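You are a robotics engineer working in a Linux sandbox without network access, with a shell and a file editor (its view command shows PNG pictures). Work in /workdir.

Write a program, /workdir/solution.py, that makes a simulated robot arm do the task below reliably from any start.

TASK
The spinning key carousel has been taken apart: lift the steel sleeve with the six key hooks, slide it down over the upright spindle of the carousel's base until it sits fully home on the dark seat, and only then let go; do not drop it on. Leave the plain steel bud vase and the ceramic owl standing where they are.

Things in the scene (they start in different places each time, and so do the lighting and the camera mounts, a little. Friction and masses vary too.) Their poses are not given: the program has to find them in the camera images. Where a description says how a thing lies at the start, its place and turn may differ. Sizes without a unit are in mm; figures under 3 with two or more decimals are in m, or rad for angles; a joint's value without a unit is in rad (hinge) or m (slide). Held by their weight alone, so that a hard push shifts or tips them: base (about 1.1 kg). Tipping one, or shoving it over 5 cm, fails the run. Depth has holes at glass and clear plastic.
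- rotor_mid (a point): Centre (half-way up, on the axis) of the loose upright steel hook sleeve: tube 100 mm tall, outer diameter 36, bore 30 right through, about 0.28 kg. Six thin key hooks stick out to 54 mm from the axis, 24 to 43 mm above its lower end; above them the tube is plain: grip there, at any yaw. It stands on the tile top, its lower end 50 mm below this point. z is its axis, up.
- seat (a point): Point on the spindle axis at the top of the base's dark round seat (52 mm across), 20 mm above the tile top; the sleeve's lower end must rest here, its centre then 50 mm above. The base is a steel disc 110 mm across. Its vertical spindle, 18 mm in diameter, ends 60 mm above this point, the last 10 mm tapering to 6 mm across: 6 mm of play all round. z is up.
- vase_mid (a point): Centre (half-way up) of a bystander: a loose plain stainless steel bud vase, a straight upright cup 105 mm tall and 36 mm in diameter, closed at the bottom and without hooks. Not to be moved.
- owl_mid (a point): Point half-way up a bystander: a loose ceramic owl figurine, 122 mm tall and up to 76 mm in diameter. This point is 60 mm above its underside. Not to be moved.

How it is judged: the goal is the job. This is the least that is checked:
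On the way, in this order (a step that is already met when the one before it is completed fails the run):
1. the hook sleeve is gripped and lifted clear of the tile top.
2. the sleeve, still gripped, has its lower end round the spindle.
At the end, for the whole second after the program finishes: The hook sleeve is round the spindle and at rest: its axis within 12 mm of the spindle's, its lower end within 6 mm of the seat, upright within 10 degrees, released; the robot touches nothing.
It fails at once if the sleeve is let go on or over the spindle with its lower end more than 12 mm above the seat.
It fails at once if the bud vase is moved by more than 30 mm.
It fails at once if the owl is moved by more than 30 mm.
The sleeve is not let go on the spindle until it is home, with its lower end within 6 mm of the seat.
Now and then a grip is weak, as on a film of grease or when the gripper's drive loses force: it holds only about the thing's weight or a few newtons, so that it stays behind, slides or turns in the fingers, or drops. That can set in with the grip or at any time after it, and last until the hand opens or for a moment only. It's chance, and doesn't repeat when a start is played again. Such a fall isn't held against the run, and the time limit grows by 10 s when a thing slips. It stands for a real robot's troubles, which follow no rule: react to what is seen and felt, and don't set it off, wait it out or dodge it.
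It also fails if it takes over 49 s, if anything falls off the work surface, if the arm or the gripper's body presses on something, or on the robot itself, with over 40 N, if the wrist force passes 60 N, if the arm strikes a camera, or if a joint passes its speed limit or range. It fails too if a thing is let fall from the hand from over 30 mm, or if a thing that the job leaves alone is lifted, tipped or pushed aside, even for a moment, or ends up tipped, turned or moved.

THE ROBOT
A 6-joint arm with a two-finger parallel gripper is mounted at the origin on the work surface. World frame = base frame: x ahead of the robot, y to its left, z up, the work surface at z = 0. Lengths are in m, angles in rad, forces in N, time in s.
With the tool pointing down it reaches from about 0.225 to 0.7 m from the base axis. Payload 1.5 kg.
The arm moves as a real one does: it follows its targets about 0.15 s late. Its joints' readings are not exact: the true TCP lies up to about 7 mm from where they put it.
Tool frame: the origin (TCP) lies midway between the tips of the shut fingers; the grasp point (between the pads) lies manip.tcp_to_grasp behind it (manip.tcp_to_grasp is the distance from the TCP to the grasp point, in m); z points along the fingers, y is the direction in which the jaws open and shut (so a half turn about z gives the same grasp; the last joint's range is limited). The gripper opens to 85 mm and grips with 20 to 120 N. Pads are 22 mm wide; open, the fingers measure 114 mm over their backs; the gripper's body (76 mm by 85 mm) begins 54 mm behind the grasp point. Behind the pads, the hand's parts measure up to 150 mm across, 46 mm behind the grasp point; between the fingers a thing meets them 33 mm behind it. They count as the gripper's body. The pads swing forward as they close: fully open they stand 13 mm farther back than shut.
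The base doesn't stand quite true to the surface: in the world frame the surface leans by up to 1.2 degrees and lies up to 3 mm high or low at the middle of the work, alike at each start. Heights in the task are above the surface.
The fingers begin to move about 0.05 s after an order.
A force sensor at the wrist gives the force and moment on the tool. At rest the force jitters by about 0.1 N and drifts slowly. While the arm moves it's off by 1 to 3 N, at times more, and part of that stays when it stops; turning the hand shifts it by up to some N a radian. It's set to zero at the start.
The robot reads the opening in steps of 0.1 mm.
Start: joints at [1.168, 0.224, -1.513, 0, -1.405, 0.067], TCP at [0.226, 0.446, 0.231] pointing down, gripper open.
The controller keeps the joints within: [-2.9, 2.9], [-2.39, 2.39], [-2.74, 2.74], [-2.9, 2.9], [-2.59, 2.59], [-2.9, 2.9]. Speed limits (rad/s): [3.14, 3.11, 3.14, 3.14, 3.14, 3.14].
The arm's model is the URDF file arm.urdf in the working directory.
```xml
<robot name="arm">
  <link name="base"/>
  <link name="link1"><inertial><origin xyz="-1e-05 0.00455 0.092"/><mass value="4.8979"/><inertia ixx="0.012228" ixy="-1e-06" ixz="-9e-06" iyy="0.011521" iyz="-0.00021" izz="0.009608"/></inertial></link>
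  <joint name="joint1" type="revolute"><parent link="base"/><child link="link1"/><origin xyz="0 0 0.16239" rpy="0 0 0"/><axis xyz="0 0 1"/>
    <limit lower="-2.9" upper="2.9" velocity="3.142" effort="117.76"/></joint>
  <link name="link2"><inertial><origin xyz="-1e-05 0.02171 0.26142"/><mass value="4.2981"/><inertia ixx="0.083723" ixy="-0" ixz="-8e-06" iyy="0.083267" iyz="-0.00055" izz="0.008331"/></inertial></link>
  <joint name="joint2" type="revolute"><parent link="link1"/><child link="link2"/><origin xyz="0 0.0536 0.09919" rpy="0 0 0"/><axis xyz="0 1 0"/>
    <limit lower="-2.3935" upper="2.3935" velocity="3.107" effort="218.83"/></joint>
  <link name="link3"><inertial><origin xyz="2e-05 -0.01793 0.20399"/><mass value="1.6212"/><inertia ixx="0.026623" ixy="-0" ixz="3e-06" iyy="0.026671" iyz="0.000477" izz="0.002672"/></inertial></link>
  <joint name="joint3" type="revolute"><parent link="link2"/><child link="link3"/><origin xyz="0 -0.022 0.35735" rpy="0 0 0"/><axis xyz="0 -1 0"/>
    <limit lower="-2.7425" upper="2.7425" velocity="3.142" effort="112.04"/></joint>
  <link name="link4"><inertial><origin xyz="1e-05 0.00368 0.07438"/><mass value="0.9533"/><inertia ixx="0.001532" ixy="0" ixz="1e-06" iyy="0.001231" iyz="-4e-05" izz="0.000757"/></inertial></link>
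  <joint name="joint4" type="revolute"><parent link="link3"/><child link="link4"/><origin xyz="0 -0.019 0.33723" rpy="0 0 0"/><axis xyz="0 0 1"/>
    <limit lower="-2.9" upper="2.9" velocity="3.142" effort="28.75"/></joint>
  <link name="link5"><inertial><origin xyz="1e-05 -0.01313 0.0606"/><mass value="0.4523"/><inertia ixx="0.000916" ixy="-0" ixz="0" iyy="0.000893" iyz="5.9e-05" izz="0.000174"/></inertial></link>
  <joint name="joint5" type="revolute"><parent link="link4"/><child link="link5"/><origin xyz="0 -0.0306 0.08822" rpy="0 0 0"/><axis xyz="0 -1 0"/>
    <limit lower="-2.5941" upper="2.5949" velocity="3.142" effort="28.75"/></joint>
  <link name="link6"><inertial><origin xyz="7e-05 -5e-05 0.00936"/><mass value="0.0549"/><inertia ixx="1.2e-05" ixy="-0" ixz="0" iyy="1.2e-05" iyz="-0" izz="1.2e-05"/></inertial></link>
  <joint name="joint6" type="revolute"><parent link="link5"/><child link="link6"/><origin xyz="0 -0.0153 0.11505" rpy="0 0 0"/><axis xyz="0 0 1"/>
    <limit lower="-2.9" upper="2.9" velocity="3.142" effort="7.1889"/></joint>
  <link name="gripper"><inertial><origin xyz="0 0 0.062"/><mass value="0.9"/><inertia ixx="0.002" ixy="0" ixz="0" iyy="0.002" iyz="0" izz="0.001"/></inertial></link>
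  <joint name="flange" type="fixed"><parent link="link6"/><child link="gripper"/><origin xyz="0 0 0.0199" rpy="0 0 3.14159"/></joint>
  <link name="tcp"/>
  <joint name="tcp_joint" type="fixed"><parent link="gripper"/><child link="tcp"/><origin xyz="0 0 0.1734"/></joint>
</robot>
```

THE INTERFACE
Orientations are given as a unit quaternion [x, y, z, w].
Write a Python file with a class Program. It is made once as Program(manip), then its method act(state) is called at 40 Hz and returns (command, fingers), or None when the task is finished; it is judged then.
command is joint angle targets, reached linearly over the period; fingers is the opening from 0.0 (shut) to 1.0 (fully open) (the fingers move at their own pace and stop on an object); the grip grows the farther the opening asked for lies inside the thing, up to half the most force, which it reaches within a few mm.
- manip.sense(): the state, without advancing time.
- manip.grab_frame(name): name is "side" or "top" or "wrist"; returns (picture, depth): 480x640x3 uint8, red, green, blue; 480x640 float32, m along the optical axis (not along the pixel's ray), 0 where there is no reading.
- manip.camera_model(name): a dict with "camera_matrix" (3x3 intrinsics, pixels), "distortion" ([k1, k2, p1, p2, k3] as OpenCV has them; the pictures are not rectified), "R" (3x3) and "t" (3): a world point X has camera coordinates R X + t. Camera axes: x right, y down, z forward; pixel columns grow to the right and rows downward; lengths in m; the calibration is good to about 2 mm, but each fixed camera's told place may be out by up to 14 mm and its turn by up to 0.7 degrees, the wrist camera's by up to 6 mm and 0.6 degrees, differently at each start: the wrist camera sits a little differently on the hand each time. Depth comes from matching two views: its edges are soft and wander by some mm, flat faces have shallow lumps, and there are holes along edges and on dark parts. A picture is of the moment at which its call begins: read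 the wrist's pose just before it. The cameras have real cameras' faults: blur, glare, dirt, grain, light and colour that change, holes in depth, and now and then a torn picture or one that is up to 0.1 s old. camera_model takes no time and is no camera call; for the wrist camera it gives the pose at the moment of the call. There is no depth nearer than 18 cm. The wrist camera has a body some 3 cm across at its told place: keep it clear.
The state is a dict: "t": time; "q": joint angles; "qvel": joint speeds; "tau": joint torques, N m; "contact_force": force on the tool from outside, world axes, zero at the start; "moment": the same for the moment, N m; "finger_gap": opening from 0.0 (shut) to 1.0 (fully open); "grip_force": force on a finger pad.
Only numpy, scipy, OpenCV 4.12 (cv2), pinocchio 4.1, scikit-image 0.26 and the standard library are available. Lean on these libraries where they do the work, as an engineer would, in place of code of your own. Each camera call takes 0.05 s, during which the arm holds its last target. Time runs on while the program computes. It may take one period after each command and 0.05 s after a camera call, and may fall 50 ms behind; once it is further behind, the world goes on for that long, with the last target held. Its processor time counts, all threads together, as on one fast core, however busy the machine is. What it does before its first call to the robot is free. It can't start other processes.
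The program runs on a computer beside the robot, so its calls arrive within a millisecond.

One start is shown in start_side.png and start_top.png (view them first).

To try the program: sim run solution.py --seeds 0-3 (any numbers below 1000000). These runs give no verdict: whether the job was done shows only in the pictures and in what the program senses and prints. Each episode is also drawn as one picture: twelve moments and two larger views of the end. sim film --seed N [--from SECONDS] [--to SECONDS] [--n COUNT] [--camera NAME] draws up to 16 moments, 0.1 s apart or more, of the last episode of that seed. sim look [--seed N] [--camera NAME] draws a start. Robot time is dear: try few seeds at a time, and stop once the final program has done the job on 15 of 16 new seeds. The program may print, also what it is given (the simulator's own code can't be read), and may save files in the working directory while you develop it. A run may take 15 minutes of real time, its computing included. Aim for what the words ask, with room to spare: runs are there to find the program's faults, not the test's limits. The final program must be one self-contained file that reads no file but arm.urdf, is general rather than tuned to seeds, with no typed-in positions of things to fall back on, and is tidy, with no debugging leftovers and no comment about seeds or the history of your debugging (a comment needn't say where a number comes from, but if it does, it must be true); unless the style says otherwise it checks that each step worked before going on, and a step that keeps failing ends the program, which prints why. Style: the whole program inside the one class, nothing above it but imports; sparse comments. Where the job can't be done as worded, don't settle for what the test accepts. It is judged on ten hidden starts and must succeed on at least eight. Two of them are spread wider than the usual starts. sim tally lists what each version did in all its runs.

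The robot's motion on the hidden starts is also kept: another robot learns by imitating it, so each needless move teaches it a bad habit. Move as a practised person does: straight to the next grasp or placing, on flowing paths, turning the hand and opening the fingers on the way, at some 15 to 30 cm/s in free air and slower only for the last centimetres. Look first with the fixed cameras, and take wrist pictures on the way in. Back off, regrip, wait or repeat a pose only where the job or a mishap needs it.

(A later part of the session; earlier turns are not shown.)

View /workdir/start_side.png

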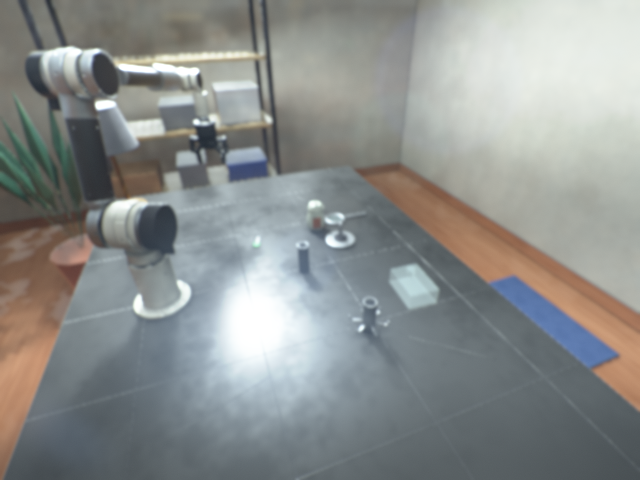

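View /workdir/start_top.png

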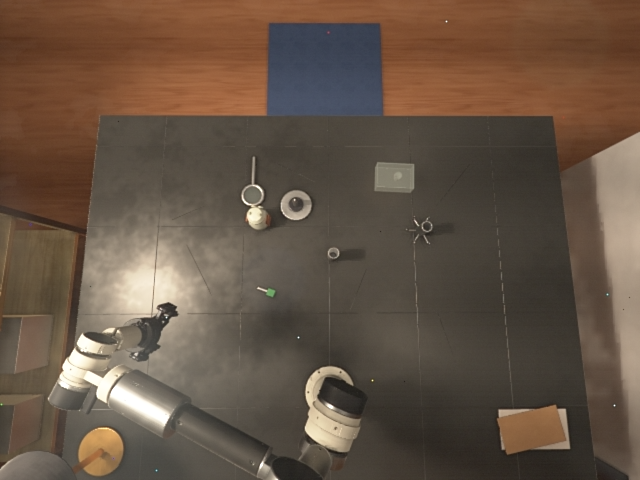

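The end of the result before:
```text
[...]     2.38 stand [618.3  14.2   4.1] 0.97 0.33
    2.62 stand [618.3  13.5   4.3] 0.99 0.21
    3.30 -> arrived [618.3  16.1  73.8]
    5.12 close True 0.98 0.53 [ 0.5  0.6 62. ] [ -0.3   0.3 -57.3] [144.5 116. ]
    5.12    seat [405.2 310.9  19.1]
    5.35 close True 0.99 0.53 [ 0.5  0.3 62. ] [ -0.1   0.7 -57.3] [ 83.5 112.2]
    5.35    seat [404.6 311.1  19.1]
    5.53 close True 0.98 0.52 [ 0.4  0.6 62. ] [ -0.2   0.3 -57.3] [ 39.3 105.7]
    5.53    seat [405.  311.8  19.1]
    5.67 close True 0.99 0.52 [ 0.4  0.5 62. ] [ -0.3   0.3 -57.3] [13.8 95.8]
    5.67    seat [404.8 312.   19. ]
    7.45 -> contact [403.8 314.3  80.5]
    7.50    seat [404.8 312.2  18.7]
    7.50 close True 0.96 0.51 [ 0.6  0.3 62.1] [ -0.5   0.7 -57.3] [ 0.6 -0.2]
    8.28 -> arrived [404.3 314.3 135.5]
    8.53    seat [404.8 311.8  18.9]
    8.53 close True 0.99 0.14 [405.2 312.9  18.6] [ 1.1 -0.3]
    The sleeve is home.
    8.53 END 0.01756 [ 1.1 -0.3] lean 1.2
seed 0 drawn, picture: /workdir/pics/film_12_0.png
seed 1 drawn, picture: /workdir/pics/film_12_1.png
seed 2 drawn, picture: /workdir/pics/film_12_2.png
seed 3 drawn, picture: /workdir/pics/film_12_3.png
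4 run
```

View /workdir/pics/film_12_1.png

```bash
cd /workdir; sim run dbg.py --seeds 4-11 > o.txt; grep -vE "^ +[0-9.]+ +(seat \[|stand \[|close True|-> arrived)|drawn" o.txt
```

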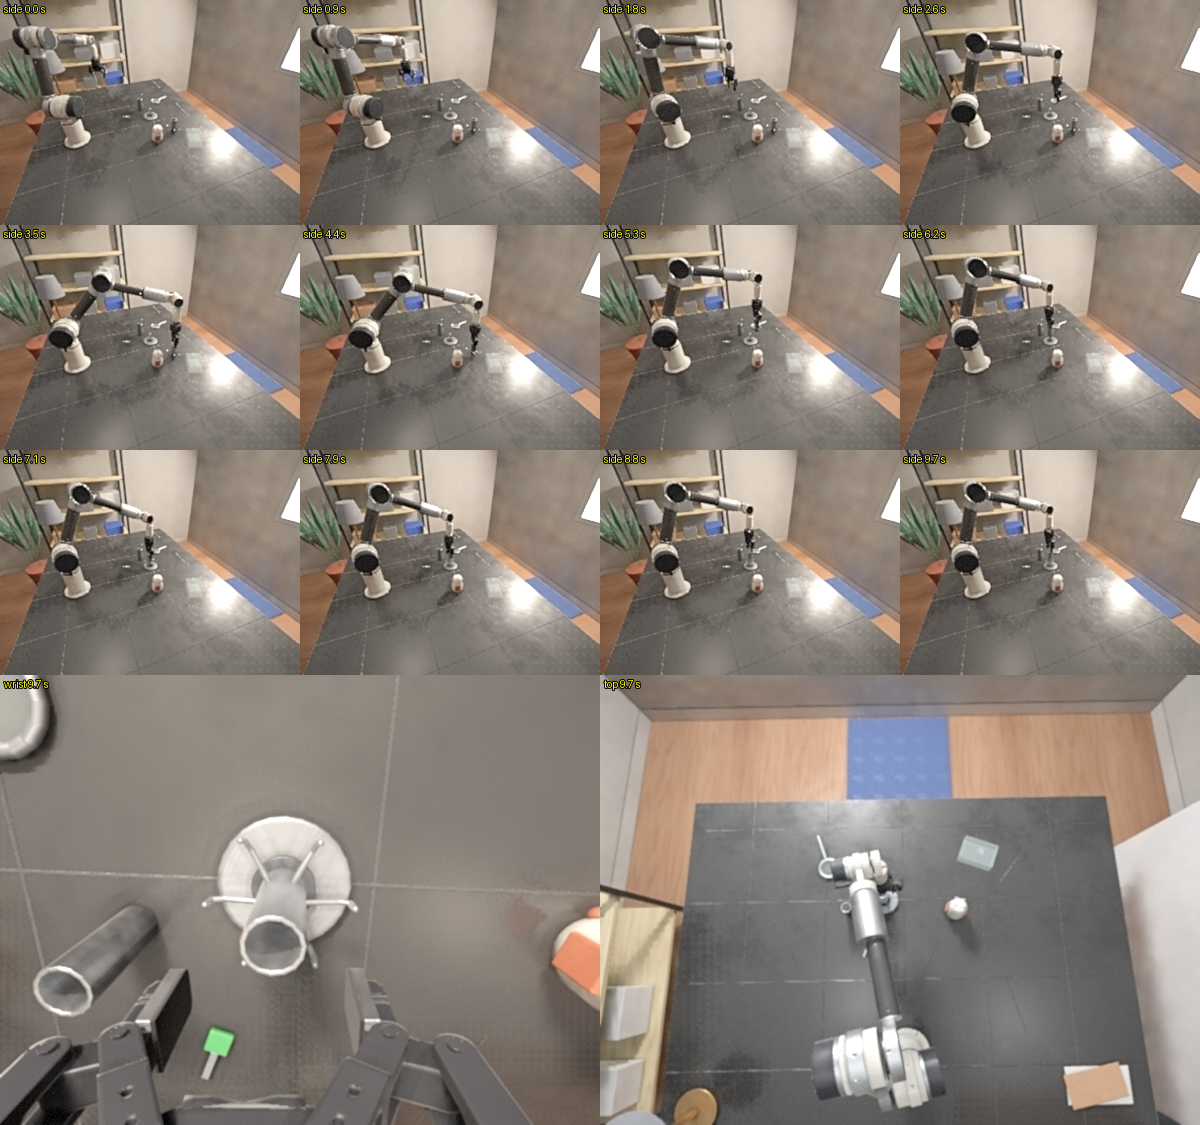

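```text
seed 4: ran (9.35 s)
  peaks (forces smoothed over 0.04 s; joint_speed as a share of its limit): {'wrist_N': 10.02, 'joint_speed': 0.28}
  printed:
    0.15 survey [659.  -63.9 -11.2] [544.1 -70.4   9.1] [[504, -251, 20, 105], [491, 215, 38, 122], [652, 277, 29, 29], [678, -280, 85, 55]]
    6.97 -> contact [554.  -76.5  79.9]
    The sleeve is home.
    8.05 END -0.01781 [ 0.7 -0.1] lean 1.0
seed 5: ran (8.95 s)
  peaks (forces smoothed over 0.04 s; joint_speed as a share of its limit): {'wrist_N': 14.92, 'joint_speed': 0.23}
  printed:
    0.15 survey [426.3 308.2 -14.8] [ 407.7 -153.4   12.7] [[458, -2, 20, 105], [643, 51, 38, 122], [702, 208, 30, 30], [744, -307, 84, 55]]
    6.58 -> contact [ 415.2 -160.2   81.4]
    The sleeve is home.
    7.65 END 0.02198 [1.6 0.3] lean 0.9
seed 6: ran (9.07 s)
  peaks (forces smoothed over 0.04 s; joint_speed as a share of its limit): {'wrist_N': 10.73, 'joint_speed': 0.26}
  printed:
    0.15 survey [645.5 196.4  -3.2] [625.7 -83.2  23.8] [[460, -228, 20, 105], [492, -54, 38, 122], [677, 287, 31, 31], [691, -236, 84, 55]]
    6.70 -> contact [629.  -86.4  88.4]
    The sleeve is home.
    7.78 END -0.00346 [0.8 0.1] lean 0.5
seed 7: ran (8.65 s, 0.05 s of it while the program computed)
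  peaks (forces smoothed over 0.04 s; joint_speed as a share of its limit): {'wrist_N': 12.58, 'joint_speed': 0.36}
  printed:
    0.15 survey [414.4 240.2  -8.7] [700.9  57.7  17.8] [[460, 55, 20, 105], [519, -263, 38, 122], [643, 237, 30, 30], [726, -235, 86, 55]]
    6.28 -> contact [702.7  50.5  84.2]
    The sleeve is home.
    7.35 END 0.01585 [1.2 0.3] lean 0.8
seed 8: ran (8.37 s)
  peaks (forces smoothed over 0.04 s; joint_speed as a share of its limit): {'wrist_N': 13.58, 'joint_speed': 0.17}
  printed:
    0.15 survey [524.9 278.3   2.9] [519.   99.7  26. ] [[479, -255, 20, 105], [419, 34, 38, 122], [645, 279, 29, 29], [757, -293, 83, 55]]
    6.00 -> contact [519.6 104.1  85.2]
    The sleeve is home.
    7.08 END -0.01550 [ 1.6 -0.6] lean 0.9
seed 9: ran (8.27 s)
  peaks (forces smoothed over 0.04 s; joint_speed as a share of its limit): {'wrist_N': 14.82, 'joint_speed': 0.21}
  printed:
    0.15 survey [428.7 190.7  -3.1] [529.7  48.9  19.7] [[510, -187, 20, 105], [645, 23, 38, 122], [659, 274, 30, 30], [736, -276, 83, 55]]
    5.90 -> contact [518.8  38.6  84.5]
    The sleeve is home.
    6.97 END 0.03578 [ 1.8 -0.3] lean 1.1
seed 10: ran (9.87 s)
  peaks (forces smoothed over 0.04 s; joint_speed as a share of its limit): {'wrist_N': 13.4, 'joint_speed': 0.2}
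  printed:
    0.15 survey [561.  -42.8  -1.5] [472.  249.4  16.5] [[467, -11, 20, 105], [522, -225, 38, 122], [667, 302, 30, 30], [694, -242, 85, 55]]
    7.50 -> contact [473.2 244.8  75.9]
    The sleeve is home.
    8.57 END -0.00444 [1.1 0.1] lean 0.9
seed 11: ran (9.15 s)
  peaks (forces smoothed over 0.04 s; joint_speed as a share of its limit): {'wrist_N': 12.37, 'joint_speed': 0.35}
  printed:
    0.15 survey [531.7 -69.6  -0.8] [652.6  57.4  16.3] [[430, 237, 20, 105], [471, -284, 38, 122], [623, 253, 30, 30], [676, -228, 86, 55]]
    6.80 -> contact [664.6  54.6  82.3]
    The sleeve is home.
    7.85 END 0.03416 [ 0.9 -0.3] lean 1.2
8 run
```

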